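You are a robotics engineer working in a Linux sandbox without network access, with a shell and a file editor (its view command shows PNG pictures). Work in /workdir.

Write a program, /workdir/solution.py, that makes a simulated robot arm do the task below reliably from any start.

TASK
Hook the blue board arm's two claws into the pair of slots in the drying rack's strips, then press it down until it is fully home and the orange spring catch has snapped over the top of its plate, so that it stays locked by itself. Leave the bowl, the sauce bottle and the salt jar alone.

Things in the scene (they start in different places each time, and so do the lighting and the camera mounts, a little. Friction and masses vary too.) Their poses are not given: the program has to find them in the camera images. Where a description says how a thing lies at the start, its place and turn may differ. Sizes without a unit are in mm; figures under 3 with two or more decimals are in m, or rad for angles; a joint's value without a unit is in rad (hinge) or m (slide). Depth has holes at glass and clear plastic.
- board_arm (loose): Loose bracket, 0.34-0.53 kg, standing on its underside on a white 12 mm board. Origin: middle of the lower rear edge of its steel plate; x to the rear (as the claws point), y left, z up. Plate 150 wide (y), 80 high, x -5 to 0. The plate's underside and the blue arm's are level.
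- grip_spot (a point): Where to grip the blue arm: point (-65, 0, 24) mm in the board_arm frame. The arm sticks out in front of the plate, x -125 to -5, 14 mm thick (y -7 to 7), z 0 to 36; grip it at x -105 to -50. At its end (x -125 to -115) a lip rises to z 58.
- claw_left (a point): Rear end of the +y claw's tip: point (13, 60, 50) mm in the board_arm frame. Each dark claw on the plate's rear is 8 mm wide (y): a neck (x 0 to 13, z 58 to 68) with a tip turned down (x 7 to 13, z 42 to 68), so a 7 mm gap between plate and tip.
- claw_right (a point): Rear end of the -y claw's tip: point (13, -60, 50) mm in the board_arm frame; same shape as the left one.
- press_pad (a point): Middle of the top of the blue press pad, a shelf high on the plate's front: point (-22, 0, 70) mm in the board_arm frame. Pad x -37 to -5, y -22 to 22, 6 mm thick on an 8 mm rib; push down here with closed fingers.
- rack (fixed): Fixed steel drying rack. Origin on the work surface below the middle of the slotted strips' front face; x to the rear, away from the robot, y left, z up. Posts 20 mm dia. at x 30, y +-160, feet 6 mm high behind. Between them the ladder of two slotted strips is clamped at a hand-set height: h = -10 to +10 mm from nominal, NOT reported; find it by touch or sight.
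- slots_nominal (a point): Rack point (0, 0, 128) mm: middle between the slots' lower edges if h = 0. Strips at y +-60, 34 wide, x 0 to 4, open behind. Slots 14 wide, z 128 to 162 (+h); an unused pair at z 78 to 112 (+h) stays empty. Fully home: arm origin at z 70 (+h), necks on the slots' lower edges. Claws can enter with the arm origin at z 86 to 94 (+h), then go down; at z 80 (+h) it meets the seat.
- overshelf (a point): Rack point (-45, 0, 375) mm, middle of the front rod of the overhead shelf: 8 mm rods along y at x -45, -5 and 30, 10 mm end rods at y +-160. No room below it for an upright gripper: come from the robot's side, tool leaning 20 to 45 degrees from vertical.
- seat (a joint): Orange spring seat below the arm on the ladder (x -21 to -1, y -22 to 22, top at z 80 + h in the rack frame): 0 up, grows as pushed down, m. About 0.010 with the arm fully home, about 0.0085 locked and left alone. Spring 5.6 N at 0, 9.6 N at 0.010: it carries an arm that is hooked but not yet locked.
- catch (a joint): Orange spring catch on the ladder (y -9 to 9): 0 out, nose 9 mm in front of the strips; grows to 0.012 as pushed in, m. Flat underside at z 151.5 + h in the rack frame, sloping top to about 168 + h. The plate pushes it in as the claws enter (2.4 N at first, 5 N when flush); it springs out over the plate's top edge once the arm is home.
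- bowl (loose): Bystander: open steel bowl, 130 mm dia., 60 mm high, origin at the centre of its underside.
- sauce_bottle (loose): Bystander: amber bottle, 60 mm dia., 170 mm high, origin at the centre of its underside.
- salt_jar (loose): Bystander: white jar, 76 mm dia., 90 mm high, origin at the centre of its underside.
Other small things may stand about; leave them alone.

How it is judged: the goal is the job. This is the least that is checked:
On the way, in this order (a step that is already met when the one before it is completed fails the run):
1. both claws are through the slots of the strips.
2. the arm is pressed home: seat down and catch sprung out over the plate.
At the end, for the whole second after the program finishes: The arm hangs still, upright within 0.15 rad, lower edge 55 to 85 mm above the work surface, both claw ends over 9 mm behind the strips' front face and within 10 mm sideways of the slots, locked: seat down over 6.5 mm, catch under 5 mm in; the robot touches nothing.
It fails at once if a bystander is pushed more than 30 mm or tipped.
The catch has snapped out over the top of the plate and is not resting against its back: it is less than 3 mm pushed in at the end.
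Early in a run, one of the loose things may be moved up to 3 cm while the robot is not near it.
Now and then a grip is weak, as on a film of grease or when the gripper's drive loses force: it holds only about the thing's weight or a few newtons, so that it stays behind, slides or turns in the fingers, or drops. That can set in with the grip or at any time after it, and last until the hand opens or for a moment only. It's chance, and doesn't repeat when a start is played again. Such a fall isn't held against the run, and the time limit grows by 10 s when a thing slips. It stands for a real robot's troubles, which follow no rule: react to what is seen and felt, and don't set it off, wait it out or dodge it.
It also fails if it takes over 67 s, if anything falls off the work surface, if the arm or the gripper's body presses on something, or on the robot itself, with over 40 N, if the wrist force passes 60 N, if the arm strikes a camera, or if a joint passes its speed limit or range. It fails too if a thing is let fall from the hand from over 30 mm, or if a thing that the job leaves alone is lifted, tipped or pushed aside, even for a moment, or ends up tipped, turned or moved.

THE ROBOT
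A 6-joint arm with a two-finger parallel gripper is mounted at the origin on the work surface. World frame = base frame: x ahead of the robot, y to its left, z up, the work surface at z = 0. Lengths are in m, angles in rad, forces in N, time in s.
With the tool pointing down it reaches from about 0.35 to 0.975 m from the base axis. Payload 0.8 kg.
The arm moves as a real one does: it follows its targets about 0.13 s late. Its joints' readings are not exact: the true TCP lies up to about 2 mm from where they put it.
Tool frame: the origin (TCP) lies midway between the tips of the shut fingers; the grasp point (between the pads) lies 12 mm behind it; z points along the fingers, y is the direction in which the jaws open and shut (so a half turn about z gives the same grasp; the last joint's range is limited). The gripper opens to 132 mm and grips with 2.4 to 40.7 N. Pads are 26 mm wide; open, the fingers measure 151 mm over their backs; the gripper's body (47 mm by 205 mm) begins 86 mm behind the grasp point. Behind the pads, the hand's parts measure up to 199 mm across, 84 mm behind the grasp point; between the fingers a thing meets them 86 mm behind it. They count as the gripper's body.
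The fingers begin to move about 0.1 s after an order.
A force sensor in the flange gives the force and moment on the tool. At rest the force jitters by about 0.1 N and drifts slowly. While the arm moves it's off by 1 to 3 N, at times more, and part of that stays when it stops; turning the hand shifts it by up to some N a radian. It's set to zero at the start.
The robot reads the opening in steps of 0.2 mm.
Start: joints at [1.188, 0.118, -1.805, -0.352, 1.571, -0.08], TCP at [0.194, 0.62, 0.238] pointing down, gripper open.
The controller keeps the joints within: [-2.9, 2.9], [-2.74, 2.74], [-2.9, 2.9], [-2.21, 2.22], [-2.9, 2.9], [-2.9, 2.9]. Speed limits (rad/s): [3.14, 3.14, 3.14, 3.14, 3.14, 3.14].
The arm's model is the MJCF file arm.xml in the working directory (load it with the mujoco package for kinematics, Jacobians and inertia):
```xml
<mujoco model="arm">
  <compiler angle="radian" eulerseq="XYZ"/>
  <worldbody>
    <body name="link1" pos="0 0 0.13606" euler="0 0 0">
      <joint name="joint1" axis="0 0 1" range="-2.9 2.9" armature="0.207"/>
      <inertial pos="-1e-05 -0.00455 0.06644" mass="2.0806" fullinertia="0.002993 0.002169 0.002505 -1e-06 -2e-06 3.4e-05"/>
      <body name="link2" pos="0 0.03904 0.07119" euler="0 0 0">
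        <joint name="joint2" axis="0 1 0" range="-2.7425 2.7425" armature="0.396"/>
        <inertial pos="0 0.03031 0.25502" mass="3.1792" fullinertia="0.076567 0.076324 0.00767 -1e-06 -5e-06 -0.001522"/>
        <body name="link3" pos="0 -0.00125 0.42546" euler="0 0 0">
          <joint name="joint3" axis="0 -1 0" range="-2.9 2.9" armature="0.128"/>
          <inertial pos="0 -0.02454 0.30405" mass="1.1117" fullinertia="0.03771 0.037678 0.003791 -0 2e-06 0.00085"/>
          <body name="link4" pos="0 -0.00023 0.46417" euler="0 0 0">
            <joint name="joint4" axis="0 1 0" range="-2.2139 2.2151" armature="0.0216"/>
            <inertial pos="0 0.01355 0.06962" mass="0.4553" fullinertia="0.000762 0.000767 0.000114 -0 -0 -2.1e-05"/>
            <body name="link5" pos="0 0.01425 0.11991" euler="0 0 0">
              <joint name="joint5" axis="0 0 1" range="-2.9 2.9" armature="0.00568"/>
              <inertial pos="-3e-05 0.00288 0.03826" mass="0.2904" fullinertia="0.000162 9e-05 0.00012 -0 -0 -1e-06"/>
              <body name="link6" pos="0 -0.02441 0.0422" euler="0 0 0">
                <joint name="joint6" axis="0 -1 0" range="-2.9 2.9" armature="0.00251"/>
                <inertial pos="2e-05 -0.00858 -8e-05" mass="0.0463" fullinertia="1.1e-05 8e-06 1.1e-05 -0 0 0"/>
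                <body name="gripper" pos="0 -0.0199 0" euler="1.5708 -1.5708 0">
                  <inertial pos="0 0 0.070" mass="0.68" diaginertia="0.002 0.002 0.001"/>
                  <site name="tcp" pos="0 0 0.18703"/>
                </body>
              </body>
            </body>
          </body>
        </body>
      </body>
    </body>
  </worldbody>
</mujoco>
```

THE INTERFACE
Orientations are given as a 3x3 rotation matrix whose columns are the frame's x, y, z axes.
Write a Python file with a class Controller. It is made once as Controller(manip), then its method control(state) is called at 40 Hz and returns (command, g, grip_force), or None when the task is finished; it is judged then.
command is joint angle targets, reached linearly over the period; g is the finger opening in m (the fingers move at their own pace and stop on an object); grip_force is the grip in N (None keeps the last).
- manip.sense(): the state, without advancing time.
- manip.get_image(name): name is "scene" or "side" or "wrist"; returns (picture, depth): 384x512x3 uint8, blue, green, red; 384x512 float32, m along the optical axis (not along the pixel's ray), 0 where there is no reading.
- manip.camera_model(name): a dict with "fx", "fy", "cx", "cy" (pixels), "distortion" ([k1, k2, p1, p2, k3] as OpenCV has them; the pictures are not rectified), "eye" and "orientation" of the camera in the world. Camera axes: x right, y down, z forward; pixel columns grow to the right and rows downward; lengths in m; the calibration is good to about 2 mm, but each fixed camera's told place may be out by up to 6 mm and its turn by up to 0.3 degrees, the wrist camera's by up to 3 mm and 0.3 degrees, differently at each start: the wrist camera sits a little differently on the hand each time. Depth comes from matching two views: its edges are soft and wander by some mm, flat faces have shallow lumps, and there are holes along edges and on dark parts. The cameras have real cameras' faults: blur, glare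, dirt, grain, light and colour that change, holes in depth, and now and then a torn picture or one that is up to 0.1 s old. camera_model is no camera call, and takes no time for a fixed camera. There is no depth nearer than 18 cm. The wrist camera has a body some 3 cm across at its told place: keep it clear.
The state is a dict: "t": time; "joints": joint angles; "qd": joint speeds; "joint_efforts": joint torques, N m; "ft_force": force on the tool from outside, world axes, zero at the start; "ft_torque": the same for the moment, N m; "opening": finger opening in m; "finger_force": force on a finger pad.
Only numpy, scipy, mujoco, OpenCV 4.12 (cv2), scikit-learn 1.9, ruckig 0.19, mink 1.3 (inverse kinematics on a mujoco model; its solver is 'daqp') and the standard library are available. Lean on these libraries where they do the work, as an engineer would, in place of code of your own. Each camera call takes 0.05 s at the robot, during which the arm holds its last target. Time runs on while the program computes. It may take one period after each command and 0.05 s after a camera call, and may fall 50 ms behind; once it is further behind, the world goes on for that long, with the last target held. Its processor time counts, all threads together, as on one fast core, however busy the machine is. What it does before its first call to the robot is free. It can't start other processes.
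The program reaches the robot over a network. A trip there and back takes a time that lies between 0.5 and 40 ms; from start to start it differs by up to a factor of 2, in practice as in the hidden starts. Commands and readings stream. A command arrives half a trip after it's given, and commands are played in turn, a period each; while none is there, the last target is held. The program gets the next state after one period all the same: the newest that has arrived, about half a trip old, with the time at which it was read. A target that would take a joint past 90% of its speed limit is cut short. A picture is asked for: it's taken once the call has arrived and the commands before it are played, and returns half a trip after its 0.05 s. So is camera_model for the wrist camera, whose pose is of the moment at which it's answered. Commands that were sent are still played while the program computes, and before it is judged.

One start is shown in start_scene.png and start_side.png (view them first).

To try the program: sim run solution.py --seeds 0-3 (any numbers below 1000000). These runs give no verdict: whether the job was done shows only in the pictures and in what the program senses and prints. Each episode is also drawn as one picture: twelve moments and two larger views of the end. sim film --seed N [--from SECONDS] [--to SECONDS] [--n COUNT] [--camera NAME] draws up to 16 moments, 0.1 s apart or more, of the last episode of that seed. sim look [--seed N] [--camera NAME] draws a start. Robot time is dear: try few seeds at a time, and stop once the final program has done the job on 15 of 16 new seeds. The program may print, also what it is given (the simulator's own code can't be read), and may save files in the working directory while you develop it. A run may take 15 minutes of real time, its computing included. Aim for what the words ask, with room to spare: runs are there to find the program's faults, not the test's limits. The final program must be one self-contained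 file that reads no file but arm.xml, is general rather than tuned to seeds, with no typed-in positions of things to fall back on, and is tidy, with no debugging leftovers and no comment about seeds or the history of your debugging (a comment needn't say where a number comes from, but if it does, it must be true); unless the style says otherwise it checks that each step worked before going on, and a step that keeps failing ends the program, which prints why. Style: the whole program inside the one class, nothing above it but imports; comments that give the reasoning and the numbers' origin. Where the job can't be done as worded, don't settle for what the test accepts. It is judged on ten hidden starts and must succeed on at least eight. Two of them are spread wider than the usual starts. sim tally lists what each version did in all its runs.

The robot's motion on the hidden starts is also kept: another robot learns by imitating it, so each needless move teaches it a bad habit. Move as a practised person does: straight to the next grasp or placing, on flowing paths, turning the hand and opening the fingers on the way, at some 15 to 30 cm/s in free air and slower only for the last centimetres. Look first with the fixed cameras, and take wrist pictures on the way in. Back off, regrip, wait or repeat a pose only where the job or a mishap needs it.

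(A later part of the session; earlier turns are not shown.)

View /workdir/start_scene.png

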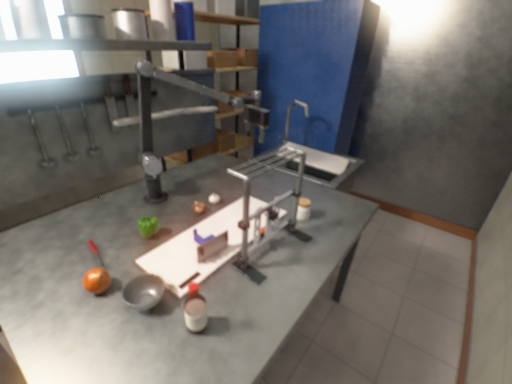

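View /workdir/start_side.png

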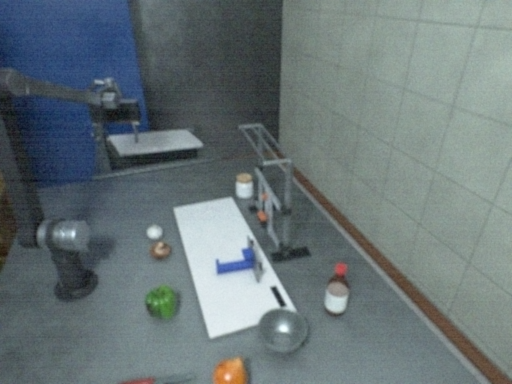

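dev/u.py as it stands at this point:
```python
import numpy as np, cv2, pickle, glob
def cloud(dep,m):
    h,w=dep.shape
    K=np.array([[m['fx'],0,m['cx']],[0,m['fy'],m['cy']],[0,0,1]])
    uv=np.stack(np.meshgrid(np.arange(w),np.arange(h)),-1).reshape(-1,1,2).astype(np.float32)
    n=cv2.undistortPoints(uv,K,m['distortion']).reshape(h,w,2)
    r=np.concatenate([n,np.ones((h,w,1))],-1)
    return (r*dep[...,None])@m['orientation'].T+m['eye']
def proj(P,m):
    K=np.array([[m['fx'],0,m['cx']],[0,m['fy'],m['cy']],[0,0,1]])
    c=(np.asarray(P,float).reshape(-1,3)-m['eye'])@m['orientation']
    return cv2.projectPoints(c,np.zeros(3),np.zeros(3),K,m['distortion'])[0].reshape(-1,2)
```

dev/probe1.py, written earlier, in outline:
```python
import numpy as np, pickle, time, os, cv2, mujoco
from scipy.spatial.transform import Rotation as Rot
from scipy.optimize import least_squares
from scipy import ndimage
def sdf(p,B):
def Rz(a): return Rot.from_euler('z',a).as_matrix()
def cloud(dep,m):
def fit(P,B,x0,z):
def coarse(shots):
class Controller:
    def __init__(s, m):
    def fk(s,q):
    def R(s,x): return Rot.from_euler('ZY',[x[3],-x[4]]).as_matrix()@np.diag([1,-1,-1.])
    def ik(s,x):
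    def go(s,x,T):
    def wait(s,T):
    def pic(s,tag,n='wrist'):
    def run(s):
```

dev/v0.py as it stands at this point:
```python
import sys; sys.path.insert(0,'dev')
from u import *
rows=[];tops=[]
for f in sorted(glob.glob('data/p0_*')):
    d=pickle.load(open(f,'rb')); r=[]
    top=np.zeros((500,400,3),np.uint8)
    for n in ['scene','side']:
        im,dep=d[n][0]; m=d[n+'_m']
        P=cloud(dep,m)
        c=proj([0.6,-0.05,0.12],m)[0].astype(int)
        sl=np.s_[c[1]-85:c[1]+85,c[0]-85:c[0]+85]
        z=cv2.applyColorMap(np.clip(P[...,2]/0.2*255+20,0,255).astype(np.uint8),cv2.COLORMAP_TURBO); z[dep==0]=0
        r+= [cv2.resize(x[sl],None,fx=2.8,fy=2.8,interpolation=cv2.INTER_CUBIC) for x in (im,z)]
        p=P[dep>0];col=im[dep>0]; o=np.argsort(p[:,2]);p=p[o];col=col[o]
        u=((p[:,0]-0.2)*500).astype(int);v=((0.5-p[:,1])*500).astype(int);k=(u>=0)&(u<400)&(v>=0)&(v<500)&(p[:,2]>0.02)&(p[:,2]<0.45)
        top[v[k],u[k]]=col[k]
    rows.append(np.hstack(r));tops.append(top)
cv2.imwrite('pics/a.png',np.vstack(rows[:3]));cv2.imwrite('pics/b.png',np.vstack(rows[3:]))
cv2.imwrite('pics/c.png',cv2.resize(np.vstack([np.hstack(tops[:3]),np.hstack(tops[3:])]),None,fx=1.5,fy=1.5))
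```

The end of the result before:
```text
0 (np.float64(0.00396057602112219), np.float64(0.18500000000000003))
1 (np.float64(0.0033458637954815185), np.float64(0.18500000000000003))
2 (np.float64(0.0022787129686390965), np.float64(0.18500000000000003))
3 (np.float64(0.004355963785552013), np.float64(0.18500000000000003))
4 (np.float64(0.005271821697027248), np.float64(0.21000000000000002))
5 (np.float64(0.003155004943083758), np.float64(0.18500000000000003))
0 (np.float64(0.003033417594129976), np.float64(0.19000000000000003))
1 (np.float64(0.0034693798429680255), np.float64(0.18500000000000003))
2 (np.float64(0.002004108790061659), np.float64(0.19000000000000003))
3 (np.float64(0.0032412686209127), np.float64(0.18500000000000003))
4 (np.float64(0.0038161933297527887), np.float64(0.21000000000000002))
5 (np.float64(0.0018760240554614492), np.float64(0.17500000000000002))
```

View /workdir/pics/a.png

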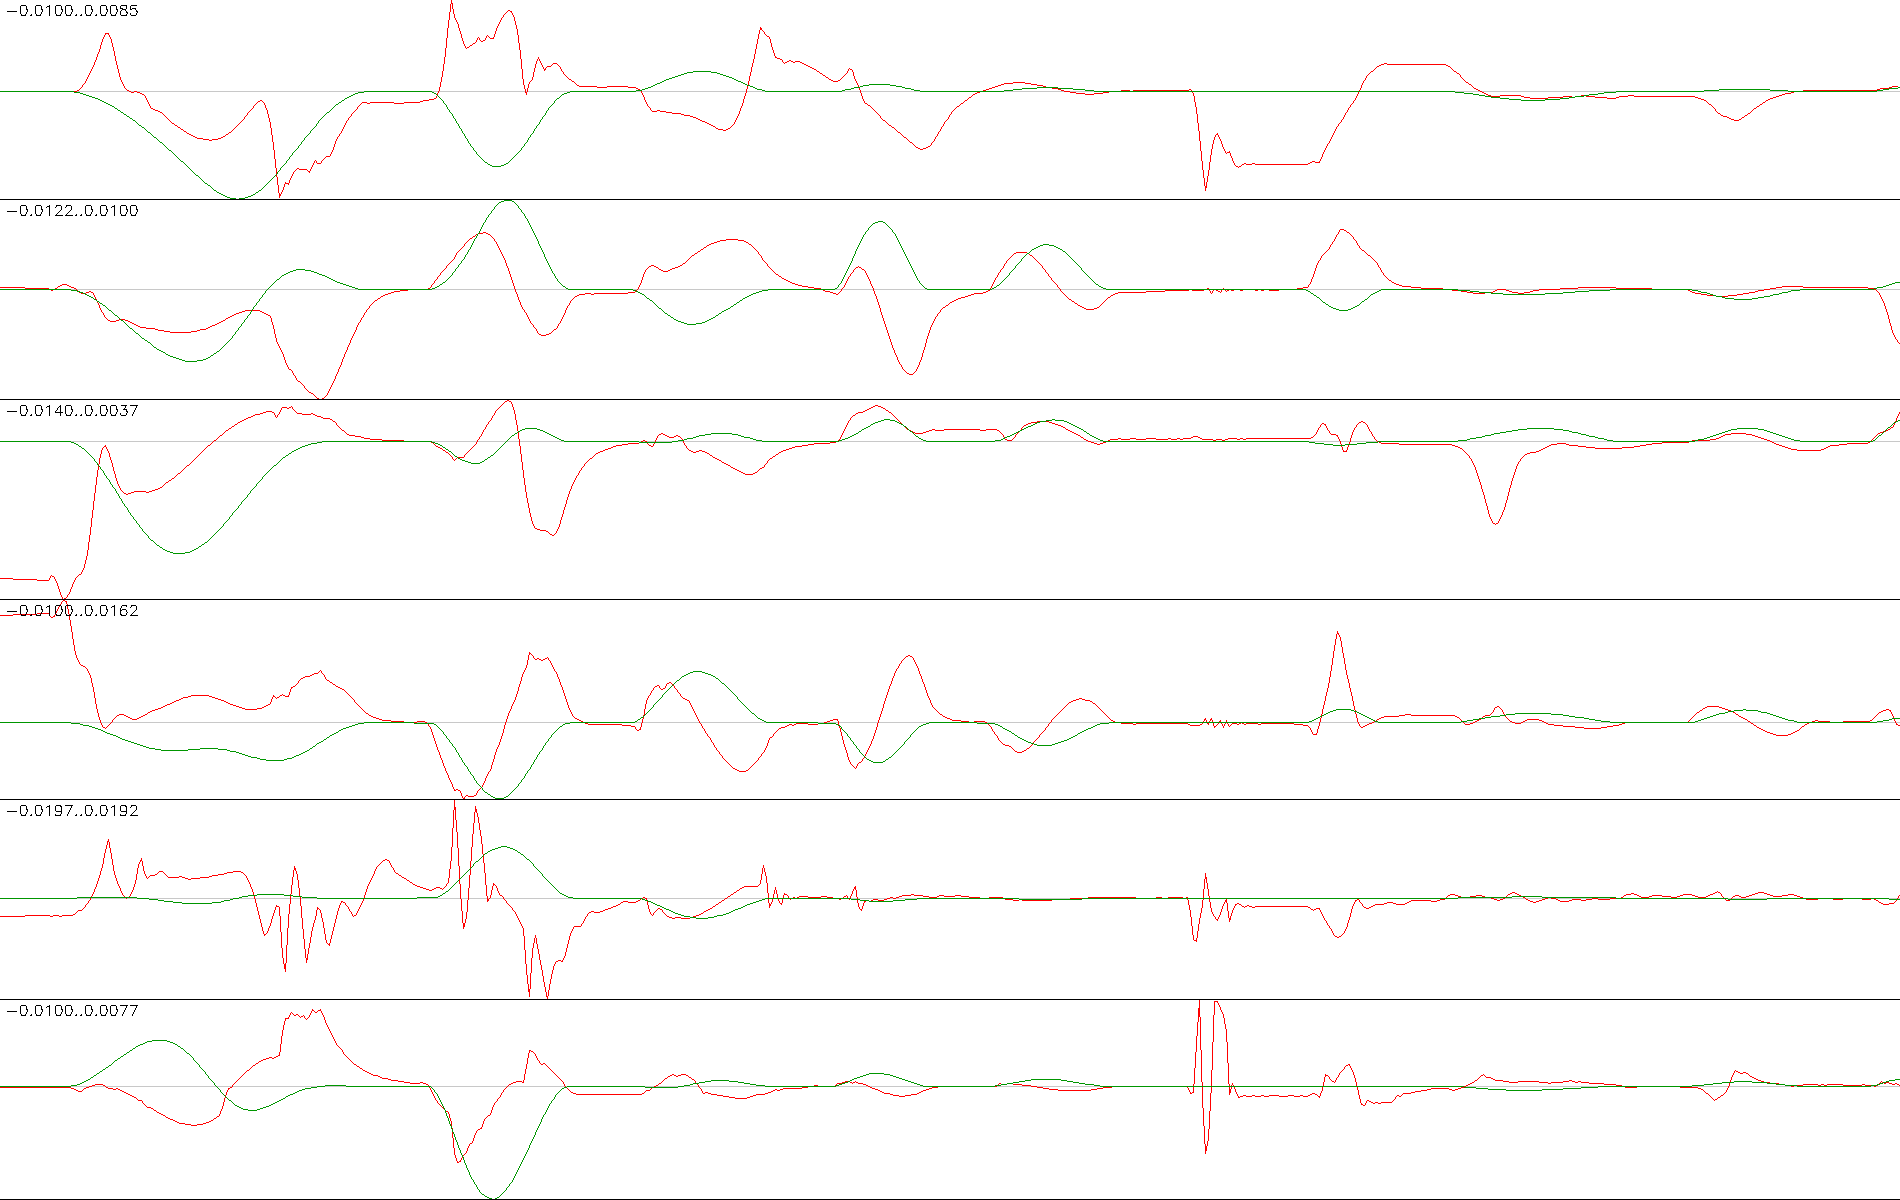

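```bash
cd /workdir; cat > dev/v5.py <<'E'
import sys; sys.path.insert(0,'dev')
from u import *
from probe1 import *
M=np.array([[0,4,43,77,35,180],[0,4,-77,-43,35,180],[-21,-1,-22,22,74,80]])/1000
A=[];Cs=[];FX=[]
for j,f in enumerate(sorted(glob.glob('data/p1_*'))):
    d=pickle.load(open(f,'rb'))
    for p in d['pics'][2:4]:
        im,dep=p['im'];P=cloud(dep,p['m'])[dep>0];c=im[dep>0]
        x=np.r_[d['rack'][:2],0,d['rack'][2]]
        for it in range(3):
            L=(P-x[:3])@Rz(x[3]);k=(sdf(L,M)<(.015,.004,.003)[it])&(L[:,2]>.065)
            x=least_squares(lambda x:sdf((P[k]-x[:3])@Rz(x[3]),M),x,loss='cauchy',f_scale=(.003,.001,.0007)[it],x_scale=[1,1,1,10]).x
        print(f,p['tag'],x,d['rack'])
        L=(P-x[:3])@Rz(x[3]);k=(L[:,0]>-.04)&(L[:,0]<.06)&(abs(L[:,1])<.2)&(L[:,2]>0.015);A.append(L[k]*1000);Cs.append(c[k])
    for p in d['pics'][:2]:
        im,dep=p['im'];P=cloud(dep,p['m'])[dep>0];L=(P-x[:3])@Rz(x[3]);k=(L[:,0]>-.07)&(L[:,0]<.07)&(abs(L[:,1])<.2)&(L[:,2]>0.015);FX.append(L[k]*1000)
L=np.vstack(A);c=np.vstack(Cs)
img=np.zeros((1000,2000,3),np.uint8);S=5
for i,(a,b) in enumerate([(0,7),(45,51),(85,135),(150,170)]):
    k=(abs(L[:,1])>a)&(abs(L[:,1])<b)
    for z in range(0,200,10): cv2.line(img,(i*500,1000-z*S),(i*500+500,1000-z*S),(40,40,40));cv2.putText(img,str(z),(0,1000-z*S),0,.4,(0,255,0))
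    for x in range(-40,60,10): cv2.line(img,(i*500+200+x*S,0),(i*500+200+x*S,1000),(40,40,40) if x else (0,90,0))
    img[np.clip(1000-L[k,2]*S,0,999).astype(int),(i*500+200+L[k,0]*S).astype(int)]=255
im2=np.zeros((500,2000,3),np.uint8);k=(L[:,2]>35)&(L[:,2]<60)
for y in range(-200,200,10): cv2.line(im2,(1000-y*S,0),(1000-y*S,500),(40,40,40) if y%50 else (0,90,0))
im2[np.clip(300-L[k,0]*S,0,499).astype(int),np.clip(1000-L[k,1]*S,0,1999).astype(int)]=255
cv2.imwrite('pics/a.png',np.vstack([img,im2]))
img=np.zeros((850,1500,3),np.uint8)
for F,col in zip(FX,[(255,255,0),(0,255,255)]*2):
    z=np.clip(850-F[:,2]*2,0,848).astype(int)
    for a in (0,1):
        img[z+a,(400-F[:,1]*2).astype(int)]=col; k=abs(F[:,1])<140; img[z[k]+a,(1000+F[k,0]*2).astype(int)]=col;img[z[~k]+a,(1300+F[~k,0]*2).astype(int)]=col
for z in range(0,420,20): cv2.putText(img,str(z),(800,850-z*2),0,.4,(0,255,0))
for x in (1000,1300,400):cv2.line(img,(x,0),(x,850),(0,0,255))
cv2.imwrite('pics/b.png',img)
C=Controller(None)
for lean in (.3,.45,.5):
  for r in (.34,.37,.4,.45):
    for z in (.025,.09,.15):
        C.q=np.array([0,.2,-2.6,-1.7,1.57,0]);x=np.array([r,0,z,0,lean])
        for i in range(5):C.q=C.ik(x)
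        C.fk(C.q);print(lean,r,z,C.q[1:4],C.D.xpos[4])
E
python dev/v5.py
```

View /workdir/pics/a.png

View /workdir/pics/b.png

```text
data/p1_25175.pkl far [ 0.7064  0.0808  0.0054 -0.1953] [ 0.7013  0.067  -0.1293]
data/p1_25175.pkl far2 [ 0.7065  0.0818  0.005  -0.1975] [ 0.7013  0.067  -0.1293]
data/p1_27615.pkl far [ 0.6916 -0.0835  0.001   0.0682] [ 0.6953 -0.0953 -0.0061]
data/p1_27615.pkl far2 [ 0.6917 -0.0825  0.001   0.0678] [ 0.6953 -0.0953 -0.0061]
0.3 0.34 0.025 [-0.1578 -2.9049 -1.4711] [0.1166 0.0156 0.1989]
0.3 0.34 0.09 [-0.6474 -2.8731 -0.9497] [0.1166 0.0156 0.2639]
0.3 0.34 0.15 [-0.869  -2.7872 -0.6422] [0.1166 0.0156 0.3239]
0.3 0.37 0.025 [-0.0576 -2.8321 -1.4996] [0.1464 0.0126 0.1988]
0.3 0.37 0.09 [-0.4636 -2.8072 -1.0686] [0.1464 0.0126 0.2638]
0.3 0.37 0.15 [-0.6911 -2.7346 -0.7685] [0.1464 0.0126 0.3238]
0.3 0.4 0.025 [ 0.0186 -2.7605 -1.5048] [0.1763 0.0101 0.1986]
0.3 0.4 0.09 [-0.3256 -2.7399 -1.14  ] [0.1763 0.0101 0.2636]
0.3 0.4 0.15 [-0.5433 -2.6773 -0.8597] [0.1763 0.0101 0.3236]
0.3 0.45 0.025 [ 0.1204 -2.6416 -1.4886] [0.2261 0.0069 0.1985]
0.3 0.45 0.09 [-0.1523 -2.6255 -1.1997] [0.2261 0.0069 0.2635]
0.3 0.45 0.15 [-0.3452 -2.5747 -0.9561] [0.2261 0.0069 0.3235]
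0.45 0.34 0.025 [ 0.1523 -2.9407 -1.9629] [0.0931 0.0178 0.1642]
0.45 0.34 0.09 [-0.599  -2.959  -1.2299] [0.0931 0.0178 0.2292]
0.45 0.34 0.15 [-0.9542 -2.8864 -0.8021] [0.0931 0.0178 0.2892]
0.45 0.37 0.025 [ 0.1771 -2.8719 -1.9209] [0.1229 0.0142 0.1639]
0.45 0.37 0.09 [-0.3796 -2.8857 -1.3779] [0.1229 0.0142 0.2289]
0.45 0.37 0.15 [-0.7197 -2.8297 -0.9818] [0.1229 0.0142 0.2889]
0.45 0.4 0.025 [ 0.2058 -2.8028 -1.8819] [0.1527 0.0113 0.1637]
0.45 0.4 0.09 [-0.2369 -2.814  -1.4504] [0.1527 0.0113 0.2287]
0.45 0.4 0.15 [-0.5416 -2.7685 -1.1002] [0.1527 0.0113 0.2887]
0.45 0.45 0.025 [ 0.2578 -2.687  -1.8197] [0.2026 0.0076 0.1634]
0.45 0.45 0.09 [-0.0724 -2.6955 -1.498 ] [0.2026 0.0076 0.2284]
0.45 0.45 0.15 [-0.3222 -2.6608 -1.2135] [0.2026 0.0076 0.2884]
0.5 0.34 0.025 [ 0.2991 -2.9403 -2.1577] [0.0865 0.0185 0.1519]
0.5 0.34 0.09 [-0.539  -2.9823 -1.3615] [0.0865 0.0185 0.2169]
0.5 0.34 0.15 [-0.9756 -2.9189 -0.8616] [0.0865 0.0185 0.2769]
0.5 0.37 0.025 [ 0.2845 -2.8754 -2.0805] [0.1162 0.0146 0.1515]
0.5 0.37 0.09 [-0.3182 -2.9062 -1.5086] [0.1162 0.0146 0.2165]
0.5 0.37 0.15 [-0.7146 -2.8595 -1.0657] [0.1162 0.0146 0.2765]
0.5 0.4 0.025 [ 0.2895 -2.8087 -2.0205] [0.1461 0.0116 0.1513]
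0.5 0.4 0.09 [-0.1824 -2.8332 -1.5732] [0.1461 0.0116 0.2163]
0.5 0.4 0.15 [-0.5253 -2.7962 -1.1933] [0.1461 0.0116 0.2763]
0.5 0.45 0.025 [ 0.3181 -2.6952 -1.9376] [0.1959 0.0077 0.151 ]
0.5 0.45 0.09 [-0.0291 -2.7136 -1.6088] [0.1959 0.0077 0.216 ]
0.5 0.45 0.15 [-0.301  -2.6861 -1.3094] [0.1959 0.0077 0.276 ]
```

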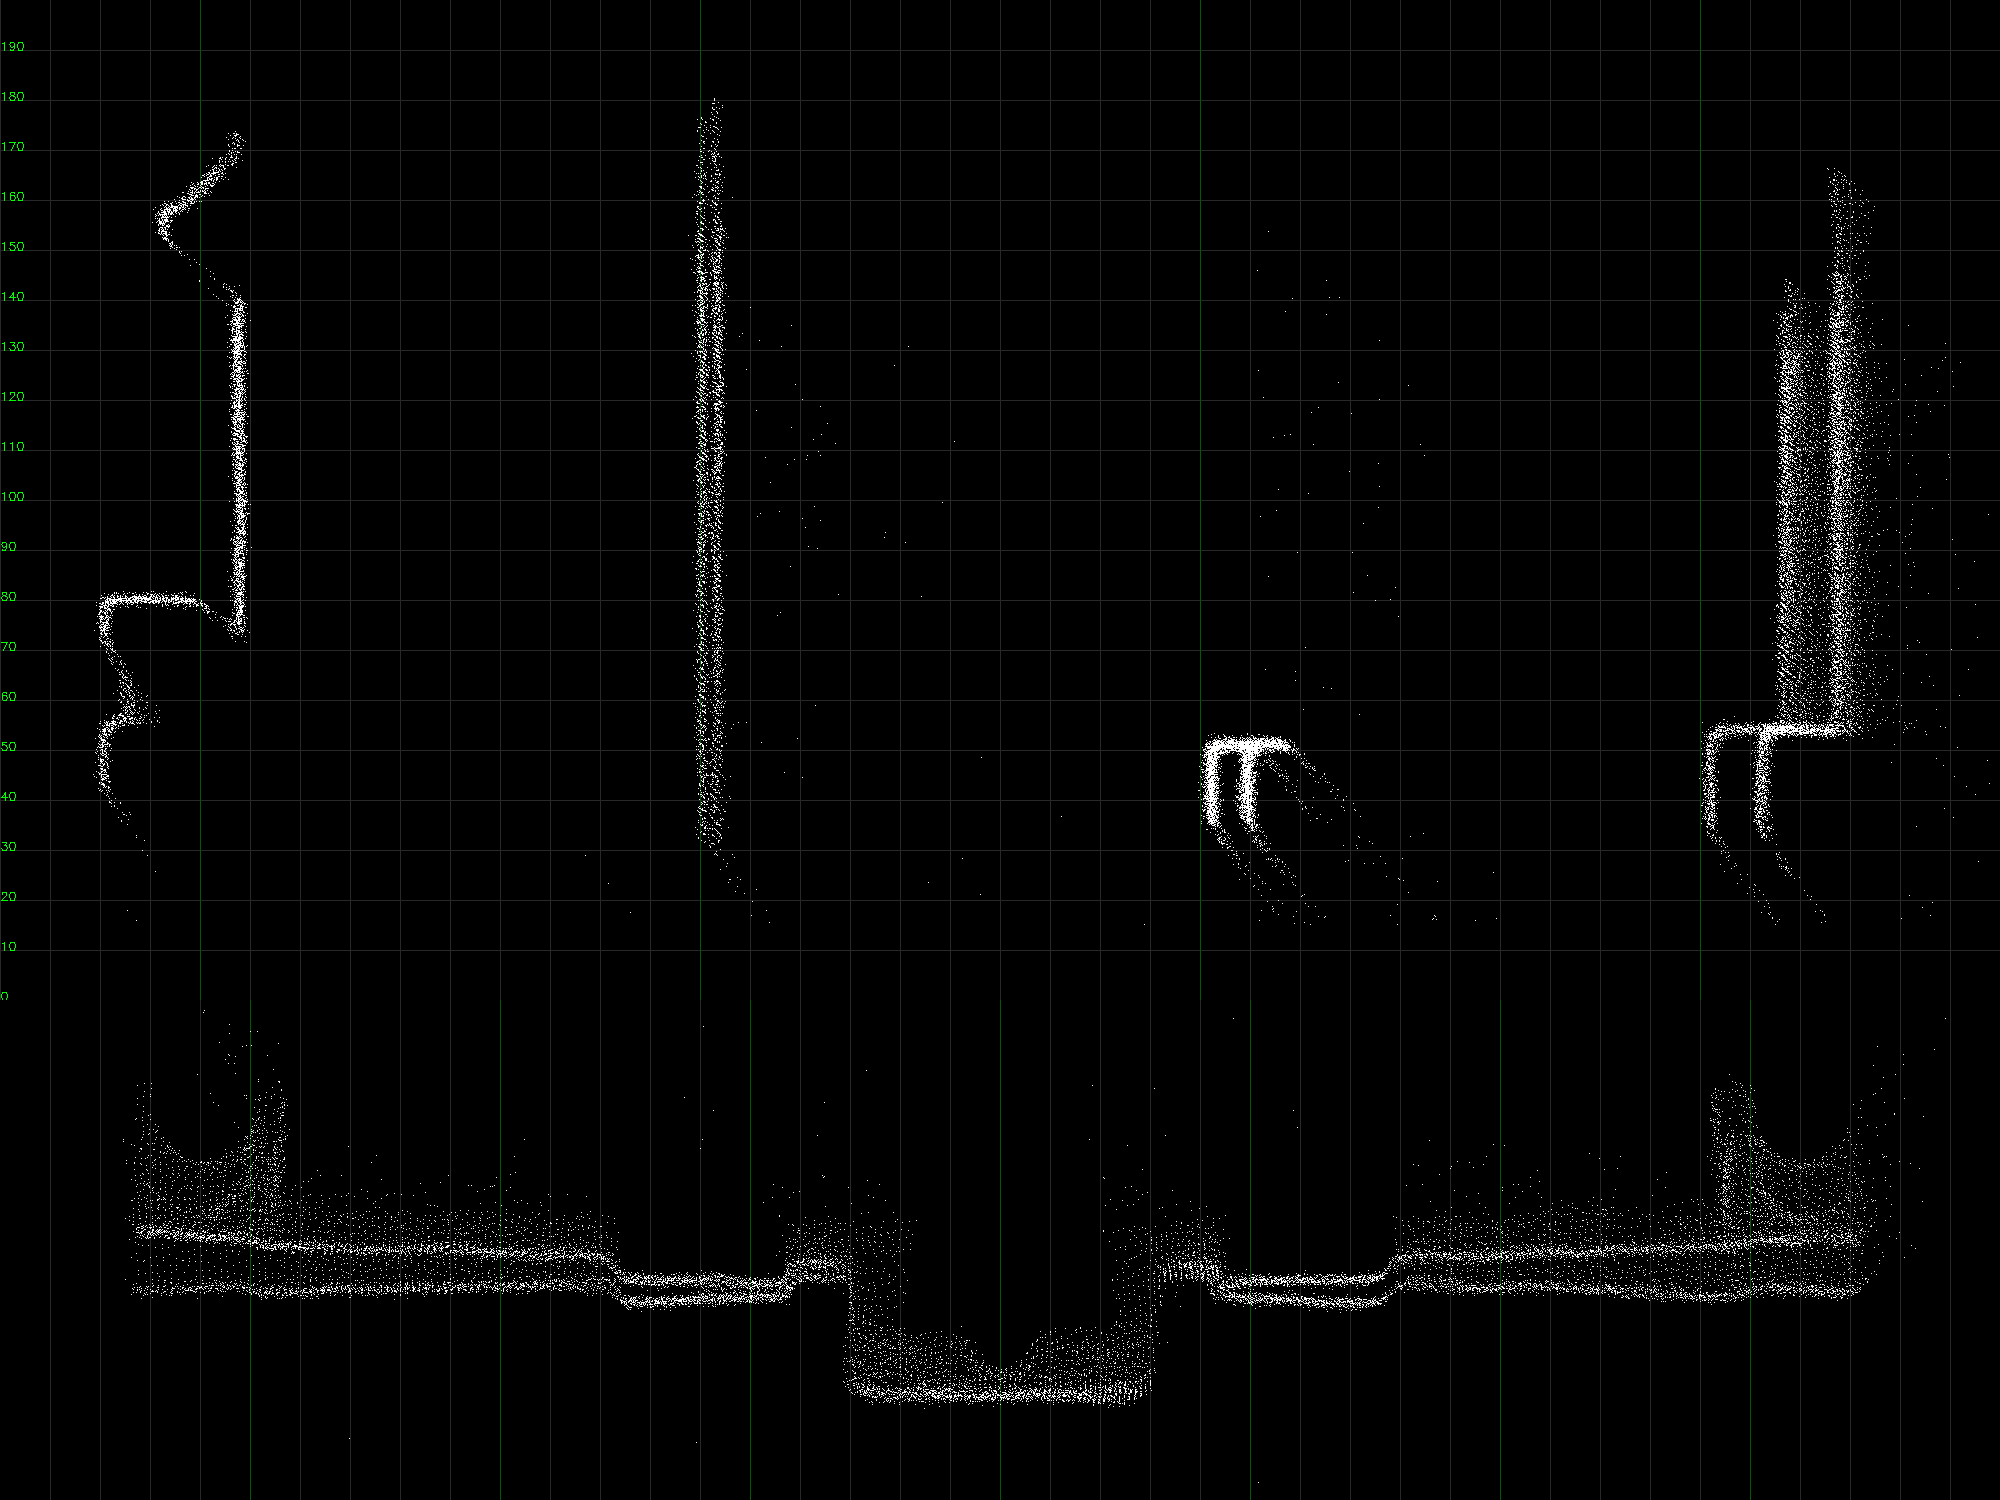

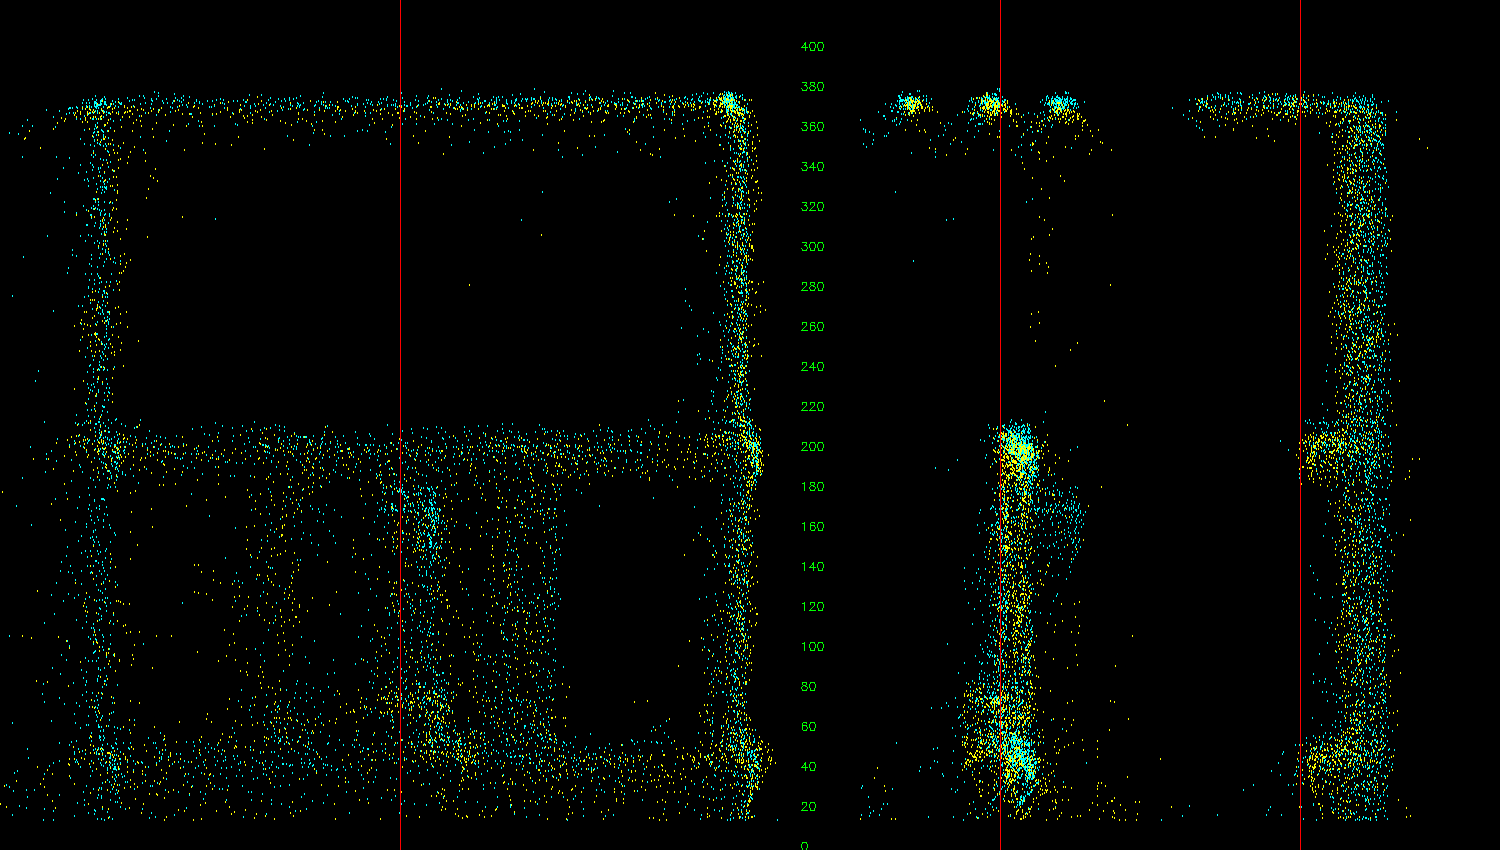

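```bash
cd /workdir; cat > dev/vis.py <<'E'
import cv2, numpy as np, itertools
from scipy.spatial.transform import Rotation
class V:
    BRACKET = [(-5, 0, -75, 75, 0, 80), (-125, -5, -7, 7, 0, 36), (-125, -115, -7, 7, 0, 58),
               (-37, -5, -22, 22, 64, 70), (0, 13, 56, 64, 42, 68), (0, 13, -64, -56, 42, 68)]
    LADDER = [(0, 4, 43, 53, 30, 205), (0, 4, 67, 77, 30, 205), (0, 4, 53, 67, 30, 78),
              (0, 4, 53, 67, 112, 128), (0, 4, 53, 67, 162, 205),
              (-21, -1, -22, 22, 72, 80), (-21, 4, -30, 30, 42, 56), (6, 10, -16, 16, 72, 190),
              (4, 12, -145, 145, 33, 51), (4, 12, -145, 145, 188, 206),
              (5, 44, 145, 175, 30, 54), (5, 44, 145, 175, 185, 209)]
    POSTS = [(30, 30, 160, 160, 20, 375, 10)]
    SHELF = [(-45, -45, -160, 160, 375, 375, 4), (-5, -5, -160, 160, 375, 375, 4),
             (30, 30, -160, 160, 375, 375, 4), (-45, 30, 160, 160, 375, 375, 5)]
    def __init__(self):
        self.bracket_faces=self.faces(self.BRACKET)
        self.ladder_faces=self.faces(self.LADDER+self.POSTS,True)
        self.frame_faces=self.faces(self.SHELF+self.POSTS,True)
    @staticmethod
    def faces(parts, mirror=False):
        if mirror:
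            parts = parts + [(*p[:2], -p[3], -p[2], *p[4:]) for p in parts if p[2] > 0]
        rows = []
        for part in parts:
            box = np.reshape(part[:6], (3, 2)) / 1000
            if len(part) == 7:
                rows.append([*box.T.ravel(), 0, 0, 0, part[6] / 1000]); continue
            for axis, side in itertools.product(range(3), range(2)):
                face = box.copy(); face[axis] = box[axis, side]
                rows.append([*face.T.ravel(), *np.eye(3)[axis] * (2 * side - 1), 0])
        return np.array(rows,np.float32)
    @staticmethod
    def pose(xyz=(0,0,0), yaw=0., pitch=0., roll=0.):
        T=np.eye(4);T[:3,:3]=Rotation.from_euler('ZYX',[yaw,pitch,roll]).as_matrix();T[:3,3]=xyz;return T
    @staticmethod
    def vec(T): return np.r_[T[:3,3],Rotation.from_matrix(T[:3,:3]).as_euler('ZYX')]
    @staticmethod
    def local(T,P): return (P-T[:3,3])@T[:3,:3]
    def gaps(self,faces,T,cloud):
        p=self.local(T,cloud[:,:3]).astype(np.float32)
        facing=(cloud[:,3:6]@T[:3,:3])@faces[:,6:9].T>=0
        used=facing.any(0);faces=faces[used]
        off=p[:,None]-np.minimum(np.maximum(p[:,None],faces[:,:3]),faces[:,3:6])
        length=np.sqrt(np.einsum('ijk,ijk->ij',off,off))+1e-9
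        gap=length-faces[:,9]
        pick=np.arange(len(p)),np.where(facing[:,used],abs(gap),1).argmin(1)
        return p,gap[pick],off[pick]/length[pick][:,None]
    def step(self,T,prior,sigma,p,n,gap,w):
        J=np.c_[n,np.cross(p,n)]
        D=np.linalg.inv(T)@prior
        back=np.r_[D[:3,3],Rotation.from_matrix(D[:3,:3]).as_rotvec()]
        info=1/np.square(sigma)
        H=(J.T*w)@J+np.diag(info)
        d=np.linalg.solve(H,(J.T*w)@gap+info*back)
        S=np.eye(4);S[:3,:3]=Rotation.from_rotvec(d[3:]).as_matrix();S[:3,3]=d[:3]
        self.H=H
        return T@S
    def fit(self,faces,cloud,T,sigma,scales):
        prior=T
        for s in scales:
            p,gap,n=self.gaps(faces,T,cloud)
            w=1/(1+(gap/s)**2)**2
            T=self.step(T,prior,sigma,p,n,gap,w/s**2)
        return T,w.sum()
E
cat > dev/t1.py <<'E'
import sys,time; sys.path.insert(0,'dev')
from u import *
from vis import *
np.set_printoptions(precision=4,suppress=True,linewidth=200)
v=V()
def cl(im,dep,m):
    P=cloud(dep,m)[dep>0];d=m['eye']-P
    return np.c_[P,d/np.linalg.norm(d,axis=1)[:,None],im[dep>0]]
def thin(c,n): return c[np.random.default_rng(0).permutation(len(c))[:n]]
def rack0(c):
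    c=c[(np.hypot(c[:,0],c[:,1])<1.0)&(c[:,0]>.3)&(c[:,2]>.025)]
    hi=c[abs(c[:,2]-.375)<.015,:2];m=np.median(hi,0);hi=hi[np.linalg.norm(hi-m,axis=1)<.25]
    a=np.linalg.svd(hi-hi.mean(0),full_matrices=False)[2][1];a*=np.sign(a@m)
    T=v.pose([*hi.mean(0),0],np.arctan2(a[1],a[0]));L=v.local(T,c[:,:3]);near=(abs(L[:,0])<.08)&(abs(L[:,1])<.25)&(L[:,2]<.4)
    T,s=v.fit(v.frame_faces,thin(c[near&(L[:,2]>.23)],600),T,[.1,.1,1e-5,1e-5,1e-5,.5],[.04]*4+[.02]*4+[.01]*4+[.005]*4)
    T2,s2=v.fit(v.ladder_faces,thin(c[near&(L[:,2]<.35)&(L[:,0]>-.03)],800),T,[.01,.01,.01,1e-5,1e-5,.05],[.01]*4+[.005]*6)
    return T,s,T2,s2
if __name__=='__main__':
  for f in sorted(glob.glob('data/p0_*')):
    d=pickle.load(open(f,'rb'))
    for i in (0,1):
        c=np.vstack([cl(*d[n][i],d[n+'_m']) for n in ('scene','side')]);t=time.time();T,s,T2,s2=rack0(c)
        print(f,v.vec(T)[:4],int(s),v.vec(T2)[:4],int(s2),time.time()-t)
  A=[]
  for f in sorted(glob.glob('data/p1_*')):
    d=pickle.load(open(f,'rb'))
    T0=rack0(np.vstack([cl(*p['im'],p['m']) for p in d['pics'][:2]]))[2];print(f,v.vec(T0))
    for p in d['pics'][2:-1]:
        c=cl(*p['im'],p['m']);L=v.local(T0,c[:,:3]);c=c[(L[:,0]>(-.03 if 'r25' not in p['tag'] else -.008))&(L[:,0]<.05)&(abs(L[:,1])<.19)&(L[:,2]>.025)]
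        if len(c)<50: continue
        t=time.time();T,s=v.fit(v.ladder_faces,thin(c,900),T0,[.01,.01,.01,1e-5,1e-5,.05],[.008]*3+[.004]*3+[.002]*4+[.001]*5)
        print(p['tag'],len(c),v.vec(T)[:4],int(s),np.sqrt(np.diag(np.linalg.inv(v.H)))[[0,1,2,5]]*1000,time.time()-t)
        if 'far' in p['tag']: A.append(v.local(T,c[:,:3])*1000)
  L=np.vstack(A);x,y,z=L.T;y=abs(y)
  def md(n,k,a): print(n,np.percentile(a[k],[2,25,50,75,98]))
  md('strip x',(y>45)&(y<51)&(z>60),x);md('rail x',(y>85)&(y<135)&(z>38)&(z<47),x);md('rail top',(y>85)&(y<135)&(x>7)&(x<11),z)
  md('rail xr',(y>85)&(y<135)&(z>50),x)
  md('clamp x',(y>150)&(y<170)&(z>38)&(z<50),x);md('clamp top',(y>148)&(y<172)&(x>8)&(x<17),z);md('clamp y',(x>14)&(x<18)&(abs(z-54)<1.5)&(y>130),y);md('clamp in',(x>18)&(x<40)&(z>40)&(z<50)&(y>135)&(y<155),y)
  md('centre',(y<12)&(z>90)&(z<135),x);md('centre y',(y<30)&(z>90)&(z<135)&(x<8),y);md('seat',(y<18)&(x<-4)&(x>-17)&(z>70)&(z<100),z);md('seatx',(y<18)&(z>73)&(z<77)&(x<-10),x)
  md('hous x',(y<26)&(z>44)&(z<52),x);md('hous z',(y>24)&(y<28)&(x>-16)&(x<0),z);md('hous y',(y<40)&(z>44)&(z<52)&(x<-19),y)
  md('post',(y>145)&(z>70),np.hypot(x-30,y-160))
E
python dev/t1.py
```

```text
data/p0_0_26021.pkl [ 0.6686 -0.0407  0.     -0.1675] 340 [ 0.6684 -0.0407 -0.0056 -0.1629] 340 0.06837201118469238
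data/p0_0_26021.pkl [ 0.669  -0.0401  0.     -0.1673] 341 [ 0.6698 -0.0398 -0.006  -0.1735] 353 0.06631994247436523
data/p0_1_27522.pkl [ 0.6874  0.0512 -0.      0.1793] 410 [0.6888 0.0523 0.0044 0.1746] 475 0.06869053840637207
data/p0_1_27522.pkl [ 0.6895  0.0409 -0.      0.1756] 339 [0.6907 0.0404 0.0041 0.1707] 419 0.06562137603759766
data/p0_2_27615.pkl [ 0.6946 -0.0968 -0.      0.0669] 343 [ 0.697  -0.0987 -0.0041  0.0387] 370 0.06580305099487305
data/p0_2_27615.pkl [ 0.6922 -0.0962 -0.      0.0347] 354 [ 0.6966 -0.0967 -0.0041  0.02  ] 345 0.06584596633911133
data/p0_3_25874.pkl [ 0.6855 -0.0535  0.     -0.193 ] 338 [ 0.6868 -0.0524  0.0082 -0.1973] 465 0.06566572189331055
data/p0_3_25874.pkl [ 0.6862 -0.0533  0.     -0.194 ] 330 [ 0.6869 -0.0523  0.0086 -0.1997] 470 0.06444931030273438
data/p0_4_25175.pkl [ 0.7021  0.0658  0.     -0.1517] 353 [ 0.7018  0.0695  0.0071 -0.1493] 407 0.06561994552612305
data/p0_4_25175.pkl [ 0.7017  0.0675  0.     -0.1353] 323 [ 0.7034  0.0718  0.0066 -0.1541] 419 0.06347846984863281
data/p0_5_26516.pkl [ 0.7047 -0.0222  0.     -0.0809] 392 [ 0.7052 -0.0222  0.001  -0.0803] 501 0.06272768974304199
data/p0_5_26516.pkl [ 0.7047 -0.022   0.     -0.0811] 390 [ 0.7057 -0.0219  0.0009 -0.0842] 478 0.06321597099304199
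data/p1_25175.pkl [ 0.702   0.0741  0.0068 -0.1548 -0.     -0.    ]
far 12696 [ 0.7085  0.0807  0.0053 -0.1645] 489 [0.0543 0.1358 0.1041 0.6081] 0.0630958080291748
far2 16876 [ 0.7082  0.0806  0.005  -0.1656] 544 [0.0493 0.1449 0.1129 0.5622] 0.06332635879516602
r70low 9871 [ 0.7079  0.0806  0.005  -0.1647] 588 [0.0628 0.1054 0.0726 0.6916] 0.06464171409606934
r50 7898 [ 0.7081  0.081   0.0049 -0.1653] 624 [0.0621 0.0855 0.0962 0.5134] 0.06437206268310547
r25 8281 [ 0.7079  0.0808  0.0047 -0.1654] 613 [0.071  0.0739 0.0838 0.4996] 0.0626833438873291
data/p1_27615.pkl [ 0.6974 -0.0984 -0.0038  0.0213  0.     -0.    ]
far 13521 [ 0.6934 -0.0833  0.001   0.0339] 466 [0.0557 0.1254 0.1151 0.641 ] 0.0627279281616211
far2 18753 [ 0.6936 -0.0827  0.001   0.0344] 544 [0.0495 0.136  0.1102 0.5731] 0.06254291534423828
pre 10263 [ 0.6937 -0.0841  0.001   0.0339] 544 [0.0545 0.2317 0.0729 0.6154] 0.06213665008544922
pre2 9432 [ 0.6938 -0.0826  0.0006  0.0344] 570 [0.0453 0.3157 0.1181 0.4755] 0.0623471736907959
at 1207 [ 0.6944 -0.0958 -0.0058  0.0316] 497 [0.0535 0.2703 0.1825 3.5176] 0.06271004676818848
grip 1143 [ 0.6943 -0.0942 -0.007   0.036 ] 477 [0.0539 0.3824 0.1661 3.6015] 0.06324195861816406
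lift 8113 [ 0.6939 -0.0832  0.0008  0.0336] 576 [0.047  0.2858 0.0994 0.5173] 0.06313252449035645
r70low 8434 [ 0.6939 -0.0831  0.001   0.0342] 617 [0.0554 0.1071 0.0869 0.6467] 0.06357598304748535
r50 6875 [ 0.6941 -0.0827  0.0009  0.0334] 623 [0.0655 0.0833 0.0824 0.4825] 0.06191301345825195
r25 8295 [ 0.6941 -0.0827  0.0011  0.0336] 606 [0.0764 0.0704 0.0808 0.5358] 0.0630800724029541
strip x [-1.4006 -0.4468  0.0514  0.5368  1.8045]
rail x [ 2.5914  3.5515  4.0203  4.5373 19.7664]
rail top [27.8505 50.4492 50.9708 51.4708 52.5222]
rail xr [ 3.3414  5.4779  7.6268  9.8951 17.4304]
clamp x [3.8614 4.8212 5.2728 5.7918 6.9005]
clamp top [25.5965 53.4947 54.0315 54.491  55.5401]
clamp y [145.9953 152.2962 158.6578 165.8175 172.2769]
clamp in [141.6479 144.0972 144.6132 145.0211 145.8093]
centre [4.444  5.4393 5.9341 6.4223 7.3967]
centre y [ 0.3643  4.0809  8.1451 12.2318 16.3155]
seat [78.7421 79.7159 80.1287 80.545  81.45  ]
seatx [-22.2129 -21.3242 -20.9    -20.4756 -19.627 ]
hous x [-22.4119 -21.4415 -20.9999 -20.5022  13.1441]
hous z [54.011  55.3346 55.871  56.4114 57.8111]
hous y [ 0.6584  7.4065 14.4386 21.4716 28.4583]
post [ 8.5854  9.6425 10.1259 10.627  11.8833]
```

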